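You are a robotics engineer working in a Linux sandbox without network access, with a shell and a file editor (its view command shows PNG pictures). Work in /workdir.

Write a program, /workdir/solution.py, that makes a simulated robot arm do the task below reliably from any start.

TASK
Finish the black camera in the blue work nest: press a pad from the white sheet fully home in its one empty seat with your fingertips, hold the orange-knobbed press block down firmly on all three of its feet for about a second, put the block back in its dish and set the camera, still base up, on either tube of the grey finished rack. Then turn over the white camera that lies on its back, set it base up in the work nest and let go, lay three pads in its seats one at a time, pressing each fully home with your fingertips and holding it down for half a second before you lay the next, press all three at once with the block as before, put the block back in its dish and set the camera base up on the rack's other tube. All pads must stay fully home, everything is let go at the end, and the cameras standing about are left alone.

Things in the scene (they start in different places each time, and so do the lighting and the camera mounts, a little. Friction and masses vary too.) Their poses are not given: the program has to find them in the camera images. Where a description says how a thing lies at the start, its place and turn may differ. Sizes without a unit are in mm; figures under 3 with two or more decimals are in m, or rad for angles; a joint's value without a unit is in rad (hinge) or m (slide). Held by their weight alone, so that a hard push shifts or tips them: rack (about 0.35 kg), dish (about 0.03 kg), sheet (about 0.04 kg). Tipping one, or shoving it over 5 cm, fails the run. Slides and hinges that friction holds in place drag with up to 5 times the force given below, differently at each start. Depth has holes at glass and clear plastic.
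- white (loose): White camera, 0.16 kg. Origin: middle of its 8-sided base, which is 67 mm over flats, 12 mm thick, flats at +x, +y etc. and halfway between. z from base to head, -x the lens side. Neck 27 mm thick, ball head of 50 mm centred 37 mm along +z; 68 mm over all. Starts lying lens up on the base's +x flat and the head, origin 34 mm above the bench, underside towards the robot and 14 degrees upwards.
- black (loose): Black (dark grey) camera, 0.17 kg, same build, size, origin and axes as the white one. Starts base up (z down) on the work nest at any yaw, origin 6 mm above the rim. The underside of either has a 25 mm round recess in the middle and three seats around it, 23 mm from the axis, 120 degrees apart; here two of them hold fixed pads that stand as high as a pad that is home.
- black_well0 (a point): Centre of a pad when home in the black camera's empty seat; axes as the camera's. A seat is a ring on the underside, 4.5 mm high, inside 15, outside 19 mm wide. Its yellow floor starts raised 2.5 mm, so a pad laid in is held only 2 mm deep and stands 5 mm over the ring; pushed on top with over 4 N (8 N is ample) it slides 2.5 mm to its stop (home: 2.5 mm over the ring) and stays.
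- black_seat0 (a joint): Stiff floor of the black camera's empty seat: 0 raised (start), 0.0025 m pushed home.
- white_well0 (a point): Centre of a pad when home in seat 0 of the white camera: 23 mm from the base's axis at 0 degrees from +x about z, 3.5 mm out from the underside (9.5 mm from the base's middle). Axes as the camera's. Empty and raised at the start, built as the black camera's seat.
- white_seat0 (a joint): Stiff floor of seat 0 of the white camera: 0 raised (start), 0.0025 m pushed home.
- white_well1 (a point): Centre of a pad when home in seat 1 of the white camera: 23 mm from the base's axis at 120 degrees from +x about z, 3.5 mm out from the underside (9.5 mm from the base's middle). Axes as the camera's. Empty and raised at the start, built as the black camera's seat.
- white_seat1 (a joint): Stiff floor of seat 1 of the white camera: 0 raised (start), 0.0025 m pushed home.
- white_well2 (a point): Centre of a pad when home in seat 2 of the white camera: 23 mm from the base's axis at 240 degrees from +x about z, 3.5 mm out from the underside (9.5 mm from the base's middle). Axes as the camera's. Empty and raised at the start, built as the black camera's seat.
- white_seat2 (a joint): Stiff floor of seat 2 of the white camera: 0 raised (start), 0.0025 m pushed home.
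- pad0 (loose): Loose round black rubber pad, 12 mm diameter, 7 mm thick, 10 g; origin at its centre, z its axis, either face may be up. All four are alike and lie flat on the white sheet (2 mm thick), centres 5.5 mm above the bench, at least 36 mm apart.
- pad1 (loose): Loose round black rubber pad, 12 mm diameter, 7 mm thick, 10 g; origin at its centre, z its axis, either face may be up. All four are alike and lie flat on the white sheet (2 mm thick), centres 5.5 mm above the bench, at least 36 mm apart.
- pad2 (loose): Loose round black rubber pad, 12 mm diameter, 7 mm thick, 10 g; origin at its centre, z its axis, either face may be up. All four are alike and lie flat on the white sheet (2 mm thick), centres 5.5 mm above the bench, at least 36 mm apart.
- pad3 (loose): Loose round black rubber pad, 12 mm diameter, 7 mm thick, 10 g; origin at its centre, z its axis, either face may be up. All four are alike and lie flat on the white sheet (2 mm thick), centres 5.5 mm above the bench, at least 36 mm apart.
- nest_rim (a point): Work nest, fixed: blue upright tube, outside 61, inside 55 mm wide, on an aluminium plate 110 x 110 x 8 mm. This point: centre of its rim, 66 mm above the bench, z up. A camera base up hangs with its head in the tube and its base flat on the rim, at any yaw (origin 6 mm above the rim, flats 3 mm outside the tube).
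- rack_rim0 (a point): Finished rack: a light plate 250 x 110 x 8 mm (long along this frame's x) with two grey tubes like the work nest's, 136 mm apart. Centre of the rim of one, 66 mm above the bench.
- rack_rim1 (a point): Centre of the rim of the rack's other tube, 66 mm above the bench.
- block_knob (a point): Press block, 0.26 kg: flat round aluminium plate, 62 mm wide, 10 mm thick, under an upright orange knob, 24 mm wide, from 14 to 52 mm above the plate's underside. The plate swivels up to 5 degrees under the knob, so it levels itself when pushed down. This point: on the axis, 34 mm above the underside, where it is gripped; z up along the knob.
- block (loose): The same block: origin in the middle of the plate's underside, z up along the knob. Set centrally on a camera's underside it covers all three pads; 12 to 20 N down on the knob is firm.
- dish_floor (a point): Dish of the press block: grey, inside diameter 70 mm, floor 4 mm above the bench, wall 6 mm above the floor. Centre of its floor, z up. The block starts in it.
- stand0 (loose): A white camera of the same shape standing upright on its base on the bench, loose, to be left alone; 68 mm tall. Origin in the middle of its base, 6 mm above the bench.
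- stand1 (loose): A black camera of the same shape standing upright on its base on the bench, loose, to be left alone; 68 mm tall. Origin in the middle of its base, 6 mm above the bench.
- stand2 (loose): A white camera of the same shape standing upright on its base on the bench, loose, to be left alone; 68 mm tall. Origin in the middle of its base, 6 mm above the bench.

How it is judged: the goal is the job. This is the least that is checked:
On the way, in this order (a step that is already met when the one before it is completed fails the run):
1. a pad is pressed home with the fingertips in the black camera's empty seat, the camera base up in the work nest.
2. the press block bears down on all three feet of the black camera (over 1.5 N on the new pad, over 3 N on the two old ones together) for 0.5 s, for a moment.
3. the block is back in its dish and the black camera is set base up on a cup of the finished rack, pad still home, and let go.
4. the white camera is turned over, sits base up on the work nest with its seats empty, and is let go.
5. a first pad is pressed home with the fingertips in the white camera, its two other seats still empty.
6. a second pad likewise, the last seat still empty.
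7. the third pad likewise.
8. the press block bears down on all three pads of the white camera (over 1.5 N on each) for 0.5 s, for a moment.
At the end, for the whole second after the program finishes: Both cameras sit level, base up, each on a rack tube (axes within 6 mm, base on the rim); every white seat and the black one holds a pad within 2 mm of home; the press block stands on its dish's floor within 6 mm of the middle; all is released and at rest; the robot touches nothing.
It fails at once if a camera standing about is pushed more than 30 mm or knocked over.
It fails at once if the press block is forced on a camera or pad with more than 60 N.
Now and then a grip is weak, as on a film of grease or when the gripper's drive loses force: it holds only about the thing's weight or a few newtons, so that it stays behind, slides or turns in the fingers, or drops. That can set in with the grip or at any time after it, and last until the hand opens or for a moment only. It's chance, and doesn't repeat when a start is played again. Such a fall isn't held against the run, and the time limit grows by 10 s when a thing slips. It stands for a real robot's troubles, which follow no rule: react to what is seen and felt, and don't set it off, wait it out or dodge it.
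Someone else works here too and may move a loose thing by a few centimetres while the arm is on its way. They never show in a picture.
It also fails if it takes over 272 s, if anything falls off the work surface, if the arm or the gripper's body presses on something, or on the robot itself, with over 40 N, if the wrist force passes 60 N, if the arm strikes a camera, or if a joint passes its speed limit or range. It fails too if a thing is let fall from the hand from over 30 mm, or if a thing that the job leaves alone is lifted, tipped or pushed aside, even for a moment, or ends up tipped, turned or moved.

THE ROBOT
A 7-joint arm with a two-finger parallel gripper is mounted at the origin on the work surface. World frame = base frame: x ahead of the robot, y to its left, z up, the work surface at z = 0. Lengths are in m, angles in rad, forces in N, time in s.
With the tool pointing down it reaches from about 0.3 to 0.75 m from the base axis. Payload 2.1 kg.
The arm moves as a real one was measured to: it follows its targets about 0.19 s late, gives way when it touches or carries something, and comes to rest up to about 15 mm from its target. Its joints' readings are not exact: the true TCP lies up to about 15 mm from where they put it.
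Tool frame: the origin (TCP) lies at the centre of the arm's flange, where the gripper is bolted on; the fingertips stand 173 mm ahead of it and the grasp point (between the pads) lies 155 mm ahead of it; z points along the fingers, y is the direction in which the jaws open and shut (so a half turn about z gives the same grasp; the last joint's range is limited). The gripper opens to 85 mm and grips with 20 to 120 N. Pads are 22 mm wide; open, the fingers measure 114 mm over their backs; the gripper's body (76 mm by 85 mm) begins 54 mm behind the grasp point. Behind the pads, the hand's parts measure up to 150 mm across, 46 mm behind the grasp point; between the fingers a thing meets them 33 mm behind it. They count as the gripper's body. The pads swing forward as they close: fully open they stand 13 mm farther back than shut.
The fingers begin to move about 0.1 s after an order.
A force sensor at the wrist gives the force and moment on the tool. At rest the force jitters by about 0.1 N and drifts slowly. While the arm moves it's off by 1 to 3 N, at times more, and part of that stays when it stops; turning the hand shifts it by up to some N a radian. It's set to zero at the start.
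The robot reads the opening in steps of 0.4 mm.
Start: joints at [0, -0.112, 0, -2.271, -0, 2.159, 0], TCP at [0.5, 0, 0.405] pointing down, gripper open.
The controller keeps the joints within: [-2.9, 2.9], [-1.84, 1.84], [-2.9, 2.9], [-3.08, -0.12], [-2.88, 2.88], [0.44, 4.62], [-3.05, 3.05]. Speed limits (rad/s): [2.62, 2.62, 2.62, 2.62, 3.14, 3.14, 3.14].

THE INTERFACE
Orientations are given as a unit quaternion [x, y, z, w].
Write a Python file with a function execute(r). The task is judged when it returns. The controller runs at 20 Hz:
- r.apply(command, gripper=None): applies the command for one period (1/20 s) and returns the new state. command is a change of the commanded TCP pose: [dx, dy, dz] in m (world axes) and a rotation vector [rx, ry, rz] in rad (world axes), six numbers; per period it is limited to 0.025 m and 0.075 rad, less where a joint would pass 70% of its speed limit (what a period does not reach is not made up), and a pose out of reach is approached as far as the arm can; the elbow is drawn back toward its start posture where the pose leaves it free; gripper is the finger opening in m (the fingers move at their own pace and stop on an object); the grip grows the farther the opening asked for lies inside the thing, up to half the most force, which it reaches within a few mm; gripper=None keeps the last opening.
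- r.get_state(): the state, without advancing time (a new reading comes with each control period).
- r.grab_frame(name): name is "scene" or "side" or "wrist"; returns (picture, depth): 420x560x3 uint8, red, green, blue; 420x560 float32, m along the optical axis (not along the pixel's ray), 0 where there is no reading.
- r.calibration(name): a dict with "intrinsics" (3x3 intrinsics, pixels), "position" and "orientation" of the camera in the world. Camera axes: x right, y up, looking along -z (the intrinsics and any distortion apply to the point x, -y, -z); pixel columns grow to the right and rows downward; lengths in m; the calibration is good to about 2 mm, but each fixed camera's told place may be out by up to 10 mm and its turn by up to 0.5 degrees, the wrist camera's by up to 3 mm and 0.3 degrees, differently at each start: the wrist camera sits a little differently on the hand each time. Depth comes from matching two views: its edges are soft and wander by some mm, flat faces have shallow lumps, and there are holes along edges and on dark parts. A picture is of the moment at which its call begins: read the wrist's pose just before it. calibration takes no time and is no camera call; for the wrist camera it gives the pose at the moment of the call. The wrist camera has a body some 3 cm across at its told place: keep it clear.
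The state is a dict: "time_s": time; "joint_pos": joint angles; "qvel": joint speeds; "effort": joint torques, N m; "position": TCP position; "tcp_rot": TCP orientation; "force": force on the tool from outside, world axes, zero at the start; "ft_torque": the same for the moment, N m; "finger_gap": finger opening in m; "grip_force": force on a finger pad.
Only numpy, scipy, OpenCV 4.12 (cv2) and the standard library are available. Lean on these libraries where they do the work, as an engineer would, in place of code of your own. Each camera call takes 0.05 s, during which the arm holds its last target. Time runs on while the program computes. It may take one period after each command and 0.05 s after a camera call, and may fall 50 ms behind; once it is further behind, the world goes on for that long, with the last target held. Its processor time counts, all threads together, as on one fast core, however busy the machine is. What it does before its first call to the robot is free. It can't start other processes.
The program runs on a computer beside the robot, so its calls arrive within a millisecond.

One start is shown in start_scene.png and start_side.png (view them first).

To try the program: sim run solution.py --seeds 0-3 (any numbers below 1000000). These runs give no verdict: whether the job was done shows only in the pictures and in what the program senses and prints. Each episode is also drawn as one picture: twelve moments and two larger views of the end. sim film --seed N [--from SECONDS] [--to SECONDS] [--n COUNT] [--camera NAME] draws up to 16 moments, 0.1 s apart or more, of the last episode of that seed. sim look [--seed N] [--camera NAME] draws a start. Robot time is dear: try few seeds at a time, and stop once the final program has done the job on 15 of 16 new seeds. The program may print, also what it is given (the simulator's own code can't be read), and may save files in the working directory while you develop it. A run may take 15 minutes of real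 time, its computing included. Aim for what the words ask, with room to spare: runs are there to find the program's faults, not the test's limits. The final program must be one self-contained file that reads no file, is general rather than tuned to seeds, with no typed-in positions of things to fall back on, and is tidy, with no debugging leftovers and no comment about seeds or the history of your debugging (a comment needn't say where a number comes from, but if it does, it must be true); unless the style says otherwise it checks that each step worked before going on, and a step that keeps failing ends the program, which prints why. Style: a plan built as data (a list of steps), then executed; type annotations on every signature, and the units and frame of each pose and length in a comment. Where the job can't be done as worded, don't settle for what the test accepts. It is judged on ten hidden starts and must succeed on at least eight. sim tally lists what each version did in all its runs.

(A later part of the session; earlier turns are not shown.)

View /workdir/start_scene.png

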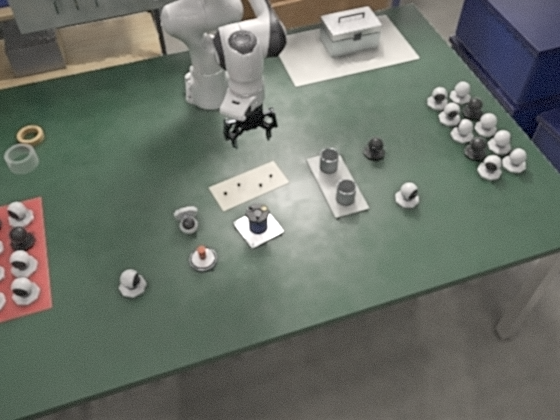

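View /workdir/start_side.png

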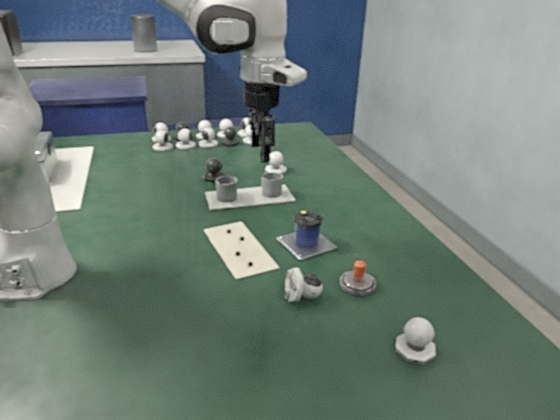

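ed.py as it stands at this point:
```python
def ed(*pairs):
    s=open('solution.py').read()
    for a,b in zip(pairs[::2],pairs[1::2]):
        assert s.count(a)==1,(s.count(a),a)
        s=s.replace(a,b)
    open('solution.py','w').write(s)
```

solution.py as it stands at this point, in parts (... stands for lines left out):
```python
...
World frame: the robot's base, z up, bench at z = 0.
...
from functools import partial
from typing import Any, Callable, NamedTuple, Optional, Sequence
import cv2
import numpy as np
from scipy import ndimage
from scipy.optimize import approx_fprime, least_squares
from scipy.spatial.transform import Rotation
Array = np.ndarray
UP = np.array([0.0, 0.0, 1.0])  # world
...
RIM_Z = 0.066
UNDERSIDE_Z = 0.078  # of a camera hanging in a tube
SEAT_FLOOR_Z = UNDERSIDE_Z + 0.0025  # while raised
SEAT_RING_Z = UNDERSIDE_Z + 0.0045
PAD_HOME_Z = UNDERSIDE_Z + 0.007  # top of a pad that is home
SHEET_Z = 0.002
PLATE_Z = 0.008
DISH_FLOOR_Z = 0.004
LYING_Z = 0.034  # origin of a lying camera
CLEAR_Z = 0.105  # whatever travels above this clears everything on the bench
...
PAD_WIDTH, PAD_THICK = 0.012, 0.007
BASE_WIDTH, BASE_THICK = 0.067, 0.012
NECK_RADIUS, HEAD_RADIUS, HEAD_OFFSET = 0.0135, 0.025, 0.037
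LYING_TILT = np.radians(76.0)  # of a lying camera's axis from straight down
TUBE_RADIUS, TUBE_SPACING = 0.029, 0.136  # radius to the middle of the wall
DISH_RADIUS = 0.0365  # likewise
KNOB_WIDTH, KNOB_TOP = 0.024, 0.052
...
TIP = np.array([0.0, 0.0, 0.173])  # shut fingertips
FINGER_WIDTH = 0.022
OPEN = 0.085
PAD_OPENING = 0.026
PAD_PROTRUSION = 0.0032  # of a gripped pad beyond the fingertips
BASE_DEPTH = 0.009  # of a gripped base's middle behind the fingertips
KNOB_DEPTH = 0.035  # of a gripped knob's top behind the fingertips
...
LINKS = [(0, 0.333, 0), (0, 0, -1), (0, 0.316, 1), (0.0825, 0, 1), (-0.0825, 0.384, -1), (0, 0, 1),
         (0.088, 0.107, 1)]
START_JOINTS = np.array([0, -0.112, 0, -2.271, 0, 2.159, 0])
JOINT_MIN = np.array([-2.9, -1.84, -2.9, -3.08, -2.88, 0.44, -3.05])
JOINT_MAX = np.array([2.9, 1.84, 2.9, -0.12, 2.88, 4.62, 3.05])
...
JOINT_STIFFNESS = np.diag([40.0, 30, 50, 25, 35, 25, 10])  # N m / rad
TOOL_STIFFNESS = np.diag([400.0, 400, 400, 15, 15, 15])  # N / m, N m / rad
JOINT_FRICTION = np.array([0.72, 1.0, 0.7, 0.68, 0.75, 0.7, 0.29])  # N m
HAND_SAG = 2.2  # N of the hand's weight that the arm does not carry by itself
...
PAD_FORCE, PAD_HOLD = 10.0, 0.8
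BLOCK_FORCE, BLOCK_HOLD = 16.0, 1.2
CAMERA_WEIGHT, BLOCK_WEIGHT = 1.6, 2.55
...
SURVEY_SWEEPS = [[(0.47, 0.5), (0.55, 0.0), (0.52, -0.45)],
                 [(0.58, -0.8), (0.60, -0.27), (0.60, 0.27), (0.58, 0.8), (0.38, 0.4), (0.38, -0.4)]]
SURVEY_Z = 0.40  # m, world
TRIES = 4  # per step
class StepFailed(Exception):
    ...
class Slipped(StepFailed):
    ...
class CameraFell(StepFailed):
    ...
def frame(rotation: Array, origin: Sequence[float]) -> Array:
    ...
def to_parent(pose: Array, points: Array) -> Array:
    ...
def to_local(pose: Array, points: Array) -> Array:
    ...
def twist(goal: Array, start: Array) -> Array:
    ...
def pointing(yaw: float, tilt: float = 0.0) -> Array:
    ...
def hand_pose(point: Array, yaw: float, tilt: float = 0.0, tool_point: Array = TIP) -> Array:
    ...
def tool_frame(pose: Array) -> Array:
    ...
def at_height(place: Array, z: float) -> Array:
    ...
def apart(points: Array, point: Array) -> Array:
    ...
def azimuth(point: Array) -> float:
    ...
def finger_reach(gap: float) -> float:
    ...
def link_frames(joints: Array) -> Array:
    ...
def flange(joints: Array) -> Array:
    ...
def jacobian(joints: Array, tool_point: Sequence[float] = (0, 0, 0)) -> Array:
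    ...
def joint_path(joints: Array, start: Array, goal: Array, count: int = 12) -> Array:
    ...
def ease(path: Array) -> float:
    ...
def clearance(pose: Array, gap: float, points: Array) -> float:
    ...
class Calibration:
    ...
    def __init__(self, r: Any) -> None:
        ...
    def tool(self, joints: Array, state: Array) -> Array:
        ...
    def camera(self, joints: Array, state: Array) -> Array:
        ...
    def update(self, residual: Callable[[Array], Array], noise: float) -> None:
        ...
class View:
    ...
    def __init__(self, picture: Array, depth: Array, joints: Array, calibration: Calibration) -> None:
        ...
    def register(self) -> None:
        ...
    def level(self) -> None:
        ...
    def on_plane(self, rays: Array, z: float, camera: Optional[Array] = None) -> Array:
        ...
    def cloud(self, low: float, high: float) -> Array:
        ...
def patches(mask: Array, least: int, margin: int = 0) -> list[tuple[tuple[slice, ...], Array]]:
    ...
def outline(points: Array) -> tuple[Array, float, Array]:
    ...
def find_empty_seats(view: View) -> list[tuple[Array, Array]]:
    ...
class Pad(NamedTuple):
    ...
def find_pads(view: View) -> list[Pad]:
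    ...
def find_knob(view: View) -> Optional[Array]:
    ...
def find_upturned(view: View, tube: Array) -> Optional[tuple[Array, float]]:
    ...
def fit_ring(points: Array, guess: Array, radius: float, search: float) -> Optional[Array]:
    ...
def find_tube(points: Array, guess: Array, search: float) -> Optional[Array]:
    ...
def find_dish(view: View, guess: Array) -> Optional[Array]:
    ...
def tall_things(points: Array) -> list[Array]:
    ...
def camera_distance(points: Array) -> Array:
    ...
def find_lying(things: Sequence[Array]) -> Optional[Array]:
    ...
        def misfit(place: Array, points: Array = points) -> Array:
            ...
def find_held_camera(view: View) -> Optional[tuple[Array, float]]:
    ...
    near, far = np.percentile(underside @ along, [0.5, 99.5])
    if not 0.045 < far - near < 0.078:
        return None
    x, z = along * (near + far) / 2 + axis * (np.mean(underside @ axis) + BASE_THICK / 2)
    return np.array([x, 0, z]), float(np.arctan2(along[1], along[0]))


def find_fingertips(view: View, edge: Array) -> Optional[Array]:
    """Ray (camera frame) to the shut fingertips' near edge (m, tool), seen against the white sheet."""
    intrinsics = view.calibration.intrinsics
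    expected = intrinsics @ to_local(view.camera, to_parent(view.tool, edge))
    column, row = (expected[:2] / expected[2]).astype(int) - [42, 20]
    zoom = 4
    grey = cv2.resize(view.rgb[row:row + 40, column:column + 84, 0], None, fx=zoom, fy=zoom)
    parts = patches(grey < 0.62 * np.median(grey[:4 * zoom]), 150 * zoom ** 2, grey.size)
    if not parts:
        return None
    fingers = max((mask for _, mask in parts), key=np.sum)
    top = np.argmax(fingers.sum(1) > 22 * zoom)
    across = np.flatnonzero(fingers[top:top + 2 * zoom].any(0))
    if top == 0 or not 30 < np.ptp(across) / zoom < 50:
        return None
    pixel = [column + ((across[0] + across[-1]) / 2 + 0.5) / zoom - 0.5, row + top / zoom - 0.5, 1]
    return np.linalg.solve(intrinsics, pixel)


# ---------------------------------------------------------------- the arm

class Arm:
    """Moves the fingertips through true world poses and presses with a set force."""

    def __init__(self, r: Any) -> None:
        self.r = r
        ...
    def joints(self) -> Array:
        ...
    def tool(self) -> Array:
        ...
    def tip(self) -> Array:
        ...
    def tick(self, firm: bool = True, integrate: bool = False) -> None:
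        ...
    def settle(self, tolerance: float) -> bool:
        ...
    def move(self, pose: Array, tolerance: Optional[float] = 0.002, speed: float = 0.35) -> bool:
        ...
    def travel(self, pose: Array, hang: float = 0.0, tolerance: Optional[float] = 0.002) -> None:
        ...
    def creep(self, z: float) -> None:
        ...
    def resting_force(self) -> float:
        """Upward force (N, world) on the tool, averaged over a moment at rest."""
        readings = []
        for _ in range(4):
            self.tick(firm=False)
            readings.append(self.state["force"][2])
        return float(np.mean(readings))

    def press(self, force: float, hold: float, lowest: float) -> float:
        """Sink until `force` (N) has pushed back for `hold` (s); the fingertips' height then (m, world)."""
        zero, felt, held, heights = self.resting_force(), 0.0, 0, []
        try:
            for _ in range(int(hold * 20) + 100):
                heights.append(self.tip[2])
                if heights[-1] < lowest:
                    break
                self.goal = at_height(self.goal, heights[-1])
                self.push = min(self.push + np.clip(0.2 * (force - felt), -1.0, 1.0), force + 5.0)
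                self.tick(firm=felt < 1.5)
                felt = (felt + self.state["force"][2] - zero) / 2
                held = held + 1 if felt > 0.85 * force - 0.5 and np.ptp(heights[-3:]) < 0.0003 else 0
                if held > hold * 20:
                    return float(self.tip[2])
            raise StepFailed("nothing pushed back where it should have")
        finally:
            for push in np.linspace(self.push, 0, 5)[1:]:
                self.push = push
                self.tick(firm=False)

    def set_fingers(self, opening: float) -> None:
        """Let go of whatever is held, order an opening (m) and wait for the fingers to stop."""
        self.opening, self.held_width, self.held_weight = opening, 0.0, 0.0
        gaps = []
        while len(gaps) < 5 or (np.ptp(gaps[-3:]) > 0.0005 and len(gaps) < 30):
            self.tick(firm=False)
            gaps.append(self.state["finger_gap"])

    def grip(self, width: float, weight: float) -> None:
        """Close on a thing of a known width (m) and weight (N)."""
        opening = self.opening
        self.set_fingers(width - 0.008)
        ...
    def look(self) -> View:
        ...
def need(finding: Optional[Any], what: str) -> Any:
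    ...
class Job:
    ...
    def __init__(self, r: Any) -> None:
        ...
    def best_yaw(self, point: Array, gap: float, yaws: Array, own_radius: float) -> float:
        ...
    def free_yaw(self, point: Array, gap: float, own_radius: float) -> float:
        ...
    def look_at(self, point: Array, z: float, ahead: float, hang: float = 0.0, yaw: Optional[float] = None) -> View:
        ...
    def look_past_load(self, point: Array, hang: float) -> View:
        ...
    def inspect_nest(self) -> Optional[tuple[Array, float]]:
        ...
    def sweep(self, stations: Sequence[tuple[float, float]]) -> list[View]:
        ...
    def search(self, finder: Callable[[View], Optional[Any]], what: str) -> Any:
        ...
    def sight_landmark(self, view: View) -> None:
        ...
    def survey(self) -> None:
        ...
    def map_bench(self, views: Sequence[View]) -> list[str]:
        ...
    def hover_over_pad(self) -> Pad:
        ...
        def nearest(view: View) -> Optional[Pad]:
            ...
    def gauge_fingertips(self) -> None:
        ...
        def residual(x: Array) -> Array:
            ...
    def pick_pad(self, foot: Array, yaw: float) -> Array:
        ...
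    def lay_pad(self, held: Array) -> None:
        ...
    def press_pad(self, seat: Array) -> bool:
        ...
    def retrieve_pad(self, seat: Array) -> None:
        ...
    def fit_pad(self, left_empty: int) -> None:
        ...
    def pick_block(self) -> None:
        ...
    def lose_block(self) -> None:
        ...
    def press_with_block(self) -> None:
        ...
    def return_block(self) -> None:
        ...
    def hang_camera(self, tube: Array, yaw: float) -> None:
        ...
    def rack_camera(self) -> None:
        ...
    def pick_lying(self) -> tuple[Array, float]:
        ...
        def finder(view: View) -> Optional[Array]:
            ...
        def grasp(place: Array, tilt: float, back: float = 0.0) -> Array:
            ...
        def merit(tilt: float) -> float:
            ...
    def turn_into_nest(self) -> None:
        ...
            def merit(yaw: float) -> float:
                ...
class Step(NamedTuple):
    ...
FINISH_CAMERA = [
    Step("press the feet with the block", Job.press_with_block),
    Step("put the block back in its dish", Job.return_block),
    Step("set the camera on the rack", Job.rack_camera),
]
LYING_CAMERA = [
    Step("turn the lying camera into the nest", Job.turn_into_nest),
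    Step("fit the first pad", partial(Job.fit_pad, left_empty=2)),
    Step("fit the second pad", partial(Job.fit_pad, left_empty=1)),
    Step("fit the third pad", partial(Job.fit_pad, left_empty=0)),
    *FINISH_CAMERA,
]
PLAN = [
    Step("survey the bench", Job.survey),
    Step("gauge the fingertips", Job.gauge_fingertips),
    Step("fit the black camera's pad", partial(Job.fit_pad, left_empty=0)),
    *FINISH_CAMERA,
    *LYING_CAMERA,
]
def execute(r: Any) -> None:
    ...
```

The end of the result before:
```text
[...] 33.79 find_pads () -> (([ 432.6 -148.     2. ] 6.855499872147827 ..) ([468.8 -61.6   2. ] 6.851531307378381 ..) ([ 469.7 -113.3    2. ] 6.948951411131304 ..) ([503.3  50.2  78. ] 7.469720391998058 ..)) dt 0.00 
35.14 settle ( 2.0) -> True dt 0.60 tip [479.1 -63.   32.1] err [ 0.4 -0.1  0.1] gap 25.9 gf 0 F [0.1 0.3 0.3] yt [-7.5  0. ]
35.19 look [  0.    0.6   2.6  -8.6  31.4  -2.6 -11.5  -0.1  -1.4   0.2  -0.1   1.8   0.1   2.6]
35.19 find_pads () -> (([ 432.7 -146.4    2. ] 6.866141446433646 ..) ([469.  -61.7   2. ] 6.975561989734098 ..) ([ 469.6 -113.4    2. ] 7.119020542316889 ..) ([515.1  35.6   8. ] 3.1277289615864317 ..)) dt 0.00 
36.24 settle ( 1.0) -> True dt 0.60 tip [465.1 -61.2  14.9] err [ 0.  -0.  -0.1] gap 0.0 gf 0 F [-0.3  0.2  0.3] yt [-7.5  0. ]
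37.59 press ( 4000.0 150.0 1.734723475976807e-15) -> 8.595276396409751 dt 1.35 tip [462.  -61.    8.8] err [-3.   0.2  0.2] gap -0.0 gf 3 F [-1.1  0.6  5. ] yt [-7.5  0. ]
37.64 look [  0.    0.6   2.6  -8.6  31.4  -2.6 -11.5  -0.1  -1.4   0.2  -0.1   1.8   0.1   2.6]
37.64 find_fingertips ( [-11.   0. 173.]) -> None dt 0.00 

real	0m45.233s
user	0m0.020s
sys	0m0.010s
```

```bash
cd /workdir; python3 -c "
import pickle,cv2,numpy as np
f=pickle.load(open('d/r_1370464/013.84.pkl','rb'));im=f[0][...,::-1]
g=pickle.load(open('d/r_1370464/011.54.pkl','rb'))[0][...,::-1]
cv2.imwrite('d/m.png',np.hstack([im,cv2.resize(im[245:305,190:270],None,fx=7,fy=7,interpolation=0),g]));print(im[268:284,205:256:3,2])"
```

View /workdir/d/m.png

```text
[[183 184 184 186 186 187 171 175 171 174 175 169 186 187 187 185 183]
 [184 184 185 185 187 184 172 174 176 172 172 172 187 185 186 183 186]
 [183 185 184 184 183 185 174 174 176 174 174 170 186 187 185 184 183]
 [185 185 185 185 183 189 174 176 178 176 173 172 189 187 185 183 184]
 [187 185 187 185 186 183 173 175 176 174 176 173 188 188 188 185 187]
 [187 183 182 182 180 176 178 176 182 181 177 176 179 182 183 187 185]
 [185 186 176 173 174 175 177 182 186 185 183 176 178 177 174 185 185]
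 [185 182 172 174 174 178 182 182 180 173 170 175 174 178 176 182 187]
 [181 175 164 167 167 169 167 134 131 112 137 162 168 170 169 165 180]
 [174 166 167 167 168 158 155  54  59  46 116 148 161 166 166 159 176]
 [173 164 169 169 172 171 161  50  59  55 129 158 164 171 171 160 170]
 [163 163 172 172 171 168 165  59  62  59 135 162 168 169 170 159 164]
 [162 163 174 172 174 171 167  54  67  55 137 159 166 170 172 153 164]
 [157 156 172 170 172 169 165  58  69  60 140 160 167 172 169 159 168]
 [151 139 176 172 173 169 163  55  72  59 148 158 166 170 169 157 169]
 [130 116 175 173 171 169 160  60  68  57 145 161 167 169 172 160 169]]
```

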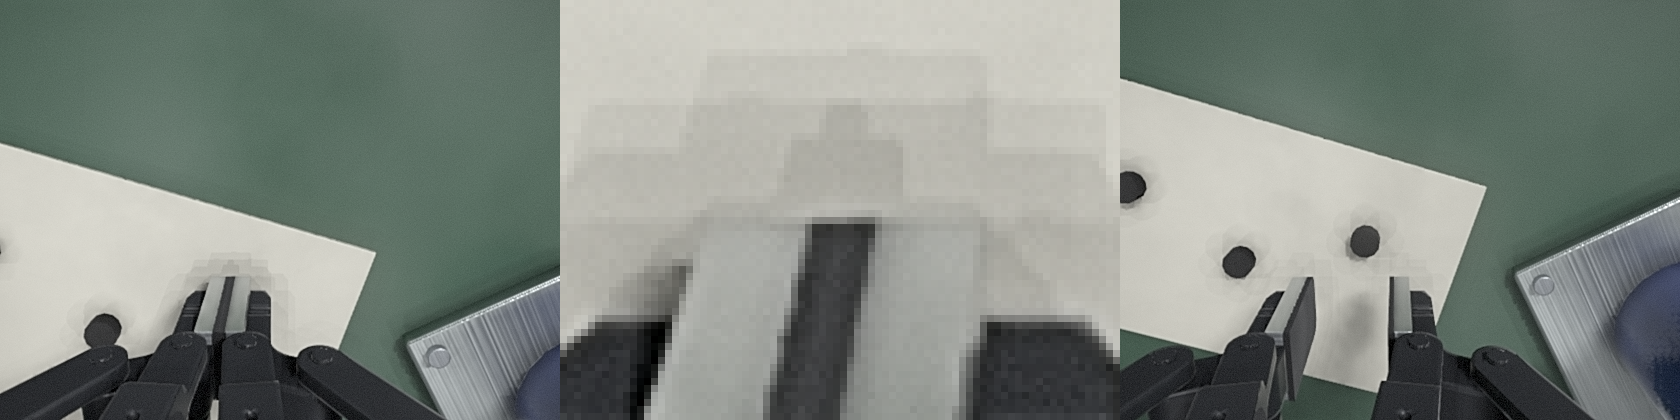

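```bash
cd /workdir; python3 - <<'E'
from ed import ed
s=open('solution.py').read()
a=s[s.index('def find_fingertips'):s.index('# ---------------------------------------------------------------- the arm')]
b=s[s.index('    def press(self'):s.index('    def set_fingers')]
ed(a,'''def find_fingertips(view: View, edge: Array) -> Optional[Array]:
    """Ray (camera frame) to the end of the shut fingers' dark seam, near `edge` (m, tool), against the sheet."""
    intrinsics, zoom = view.calibration.intrinsics, 4
    expected = intrinsics @ to_local(view.camera, to_parent(view.tool, edge))
    column, row = (expected[:2] / expected[2]).astype(int) - [24, 20]
    grey = cv2.resize(view.rgb[row:row + 40, column:column + 48, 0], None, fx=zoom, fy=zoom)
    dark = grey < 0.6 * np.median(grey[:6 * zoom])
    top = np.argmax(dark.sum(1) > 5 * zoom)
    across = np.nonzero(dark[top:top + 2 * zoom])[1]
    if top == 0 or not 6 < np.ptp(across) / zoom < 15:
        return None
    pixel = [column + (across.mean() + 0.5) / zoom - 0.5, row + top / zoom - 0.5, 1]
    return np.linalg.solve(intrinsics, pixel)


''',b,'''    def press(self, force: float, hold: float, lowest: float) -> float:
        """Sink onto something above `lowest` and bear down with `force` (N) for `hold` (s).

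        Returns the fingertips' height (m, world) under that force.
        """
        zero, felt, held, heights = self.resting_force(), 0.0, 0, []
        while felt < 1.5 and self.goal[2] > max(lowest, self.tip[2] - 0.005):
            self.goal = at_height(self.goal, self.goal[2] - 0.0005)
            self.tick()
            felt = (felt + self.state["force"][2] - zero) / 2
        try:
            while len(heights) < hold * 20 + 80 and self.tip[2] > lowest:
                heights.append(self.tip[2])
                self.goal = at_height(self.goal, heights[-1])
                self.push = min(self.push + np.clip(0.2 * (force - felt), -1.2, 1.2), force + 5.0)
                self.tick(firm=felt < 1.0)
                felt = (felt + self.state["force"][2] - zero) / 2
                held = held + 1 if felt > 0.85 * force - 0.5 and np.ptp(heights[-3:]) < 0.0003 else 0
                if held > hold * 20:
                    return float(self.tip[2])
            raise StepFailed("nothing pushed back where it should have")
        finally:
            self.goal = np.r_[self.tip, self.goal[3:]]
            for push in np.linspace(self.push, 0, 5)[1:]:
                self.push = push
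                self.tick(firm=False)

''')
E
time sim run dev.py --seeds 1; cat d/r_*/trace.txt | grep -v "^6.10\| look \|find_pads"| cut -c1-220
```

```text
seed 1: ran (36.44 s, 0.19 s of it while the program computed)
  peaks (forces smoothed over 0.04 s; joint_speed as a share of its limit): {'wrist_N': 3.71, 'joint_speed': 0.2}
  printed:
    d/r_1370464
      6.1 s  done: survey the bench
     14.7 s  done: gauge the fingertips
     19.9 s  failed to fit the black camera's pad: the fingers stopped 5.3 mm apart, not 12 mm
     24.8 s  failed to fit the black camera's pad: the fingers stopped 5.0 mm apart, not 12 mm
     29.9 s  failed to fit the black camera's pad: the fingers stopped 5.0 mm apart, not 12 mm
     35.1 s  failed to fit the black camera's pad: the fingers stopped 5.0 mm apart, not 12 mm
    Stopping: could not fit the black camera's pad in 4 tries.
seed 1 drawn, picture: /workdir/pics/film_9_1.png
1 run
2.10 settle ( 2.0) -> True dt 0.60 tip [412.4 225.9 399.6] err [-0.1  0.6 -0.4] gap 84.8 gf 0 F [0.5 1.2 0.4] yt [28.6  0. ]
4.05 settle ( 2.0) -> True dt 0.55 tip [550.3  -0.4 399.8] err [ 0.3 -0.4 -0.2] gap 84.8 gf 0 F [-0.3  0.3 -0.2] yt [0. 0.]
6.05 settle ( 2.0) -> True dt 0.65 tip [ 467.5 -227.3  400.1] err [-0.7 -1.1  0.1] gap 84.8 gf 0 F [-1.  -0.5  0.3] yt [-25.8   0. ]
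8.39 settle ( 2.0) -> True dt 0.35 tip [539.1  69.1 149.4] err [ 0.2  0.  -0.6] gap 84.8 gf 0 F [0.4 0.2 0.3] yt [7.3 0. ]
8.44 find_empty_seats () -> (([541.1  62.8  80.5] [ -92.6   49.9 1000. ])) dt 0.00 
8.64 settle ( 2.0) -> True dt 0.10 tip [539.6  69.7 149.9] err [ 0.7  0.6 -0.1] gap 84.8 gf 0 F [-0.   0.5  0.3] yt [7.3 0. ]
8.69 find_empty_seats () -> (([541.   62.8  80.5] [ -91.9   49.8 1000. ])) dt 0.00 
8.69 find_upturned ( [519.   66.6  66. ]) -> ([519.1  67.3  78. ] 575.9586531581288) dt 0.00 
10.14 settle ( 2.0) -> True dt 0.40 tip [466.6 -61.7 105.1] err [ 1.1 -0.4  0.1] gap 84.8 gf 0 F [ 0.3 -0.2  0.4] yt [-7.5  0. ]
11.49 settle ( 2.0) -> True dt 0.55 tip [475.8 -62.3  32.2] err [ 0.5 -0.1  0.2] gap 25.9 gf 0 F [ 0.3 -0.1 -0.3] yt [-7.5  0. ]
12.44 settle ( 1.0) -> True dt 0.45 tip [461.9 -60.5  15.2] err [ 0.6 -0.1  0.2] gap 0.0 gf 0 F [-0.  -0.2  0.7] yt [-7.5  0. ]
14.64 press ( 4000.0 150.0 1.734723475976807e-15) -> 9.02182859728784 dt 2.20 tip [462.1 -60.6   9. ] err [-0.  0. -0.] gap 0.0 gf 2 F [0.2 0.5 4.1] yt [-7.5  0. ]
14.69 find_fingertips ( [-11.   0. 173.]) -> [-103.4  148.  1000. ] dt 0.00 
15.74 settle ( 12.0) -> True dt 0.20 tip [465.4 -61.6 107.8] err [ 2.9 -0.7  2.8] gap 0.0 gf 0 F [0.1 0.1 0.6] yt [-7.5  0. ]
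16.14 settle ( 2.0) -> True dt 0.25 tip [465.3 -61.1 104.8] err [ 0.  -0.2 -0.2] gap 0.0 gf 0 F [ 0.  -0.4  0.2] yt [-7.5  0. ]
17.49 settle ( 2.0) -> True dt 0.55 tip [474.6 -58.9  32.2] err [0.6 0.3 0.2] gap 25.9 gf 0 F [0.2 0.2 0. ] yt [-7.1  0. ]
18.29 settle ( 2.0) -> True dt 0.30 tip [464.  -58.   11.2] err [-0.2  0.2 -0.8] gap 25.9 gf 0 F [ 0.3 -0.2  0. ] yt [-7.1  0. ]
19.14 settle ( 0.5) -> True dt 0.40 tip [464.6 -58.1   5.3] err [0.5 0.1 0.1] gap 25.9 gf 0 F [ 0.3 -0.5  0.3] yt [-7.1  0. ]
19.54 set_fingers ( 4.0) -> None dt 0.40 tip [464.4 -58.1   5.3] err [0.2 0.1 0.1] gap 5.3 gf 55 F [ 0.1 -0.7  0.4] yt [-7.1  0. ]
19.94 set_fingers ( 26.0) -> None dt 0.40 tip [464.4 -58.1   5.3] err [0.2 0.1 0.1] gap 25.9 gf 0 F [ 0.  -0.4 -0. ] yt [-7.1  0. ]
20.94 settle ( 12.0) -> True dt 0.20 tip [467.6 -58.2 108. ] err [ 3.4 -0.1  3. ] gap 25.9 gf 0 F [0.  0.2 0.7] yt [-7.1  0. ]
21.19 settle ( 2.0) -> True dt 0.20 tip [464.4 -58.1 104.7] err [ 0.3  0.1 -0.3] gap 25.9 gf 0 F [0.4 0.  0. ] yt [-7.1  0. ]
22.54 settle ( 2.0) -> True dt 0.55 tip [474.6 -59.6  32.2] err [ 0.4 -0.7  0.2] gap 25.9 gf 0 F [0.1 0.4 0.6] yt [-7.1  0. ]
23.34 settle ( 2.0) -> True dt 0.30 tip [463.9 -58.   11.3] err [-0.3 -0.2 -0.7] gap 25.9 gf 0 F [-0.5 -0.   0.1] yt [-7.1  0. ]
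24.04 settle ( 0.5) -> True dt 0.25 tip [464.4 -58.1   5.2] err [ 0.1 -0.3 -0. ] gap 25.9 gf 0 F [-0.1  0.4 -0.2] yt [-7.1  0. ]
24.44 set_fingers ( 4.0) -> None dt 0.40 tip [464.6 -58.1   5.4] err [ 0.3 -0.3  0.2] gap 5.0 gf 54 F [-0.1  0.3 -0.1] yt [-7.1  0. ]
24.84 set_fingers ( 26.0) -> None dt 0.40 tip [464.6 -58.1   5.4] err [ 0.3 -0.2  0.2] gap 25.9 gf 0 F [-0.3  0.3  0.3] yt [-7.1  0. ]
25.84 settle ( 12.0) -> True dt 0.20 tip [467.9 -57.4 108.1] err [3.7 0.4 3.1] gap 25.9 gf 0 F [0.3 0.5 0.7] yt [-7.1  0. ]
26.14 settle ( 2.0) -> True dt 0.25 tip [464.8 -57.6 104.9] err [ 0.5  0.2 -0.1] gap 25.9 gf 0 F [-0.  -0.3 -0.4] yt [-7.1  0. ]
27.49 settle ( 2.0) -> True dt 0.55 tip [474.8 -59.8  32.2] err [ 0.5 -0.8  0.2] gap 25.9 gf 0 F [-0.4  0.3 -0.3] yt [-7.1  0. ]
28.29 settle ( 2.0) -> True dt 0.30 tip [463.9 -58.3  11.2] err [-0.3 -0.4 -0.8] gap 25.9 gf 0 F [ 0.4 -0.1  0.1] yt [-7.1  0. ]
29.09 settle ( 0.5) -> True dt 0.35 tip [464.5 -58.2   5.3] err [ 0.3 -0.4  0.1] gap 25.9 gf 0 F [ 0.2  0.6 -0.2] yt [-7.1  0. ]
29.49 set_fingers ( 4.0) -> None dt 0.40 tip [464.6 -58.3   5.5] err [ 0.4 -0.4  0.3] gap 5.0 gf 54 F [0.2 0.3 0.1] yt [-7.1  0. ]
29.89 set_fingers ( 26.0) -> None dt 0.40 tip [464.5 -58.2   5.4] err [ 0.3 -0.4  0.2] gap 25.9 gf 0 F [0.1 0.1 0.3] yt [-7.1  0. ]
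30.89 settle ( 12.0) -> True dt 0.20 tip [468.  -57.4 108.1] err [3.8 0.5 3.1] gap 25.9 gf 0 F [0.3 0.2 1.2] yt [-7.1  0. ]
31.19 settle ( 2.0) -> True dt 0.25 tip [464.9 -57.4 105. ] err [ 0.6  0.5 -0. ] gap 25.9 gf 0 F [-0.   0.2 -0.3] yt [-7.1  0. ]
32.54 settle ( 2.0) -> True dt 0.55 tip [474.3 -59.6  32. ] err [ 0.  -0.4 -0. ] gap 25.9 gf 0 F [-0.2  0.4  0.6] yt [-7.1  0. ]
33.34 settle ( 2.0) -> True dt 0.30 tip [464.2 -58.5  11.4] err [-0.2 -0.6 -0.6] gap 25.9 gf 0 F [0.  0.1 0.4] yt [-7.1  0. ]
34.34 settle ( 0.5) -> True dt 0.55 tip [464.7 -58.3   5.4] err [ 0.2 -0.4  0.2] gap 25.9 gf 0 F [-0.1 -0.1  0.2] yt [-7.1  0. ]
34.74 set_fingers ( 4.0) -> None dt 0.40 tip [464.8 -58.4   5.5] err [ 0.3 -0.4  0.3] gap 5.0 gf 53 F [0.  0.2 0.5] yt [-7.1  0. ]
35.14 set_fingers ( 26.0) -> None dt 0.40 tip [464.8 -58.3   5.5] err [ 0.3 -0.4  0.3] gap 25.9 gf 0 F [ 0.2 -0.   0.3] yt [-7.1  0. ]

real	0m41.550s
user	0m0.029s
sys	0m0.000s
```

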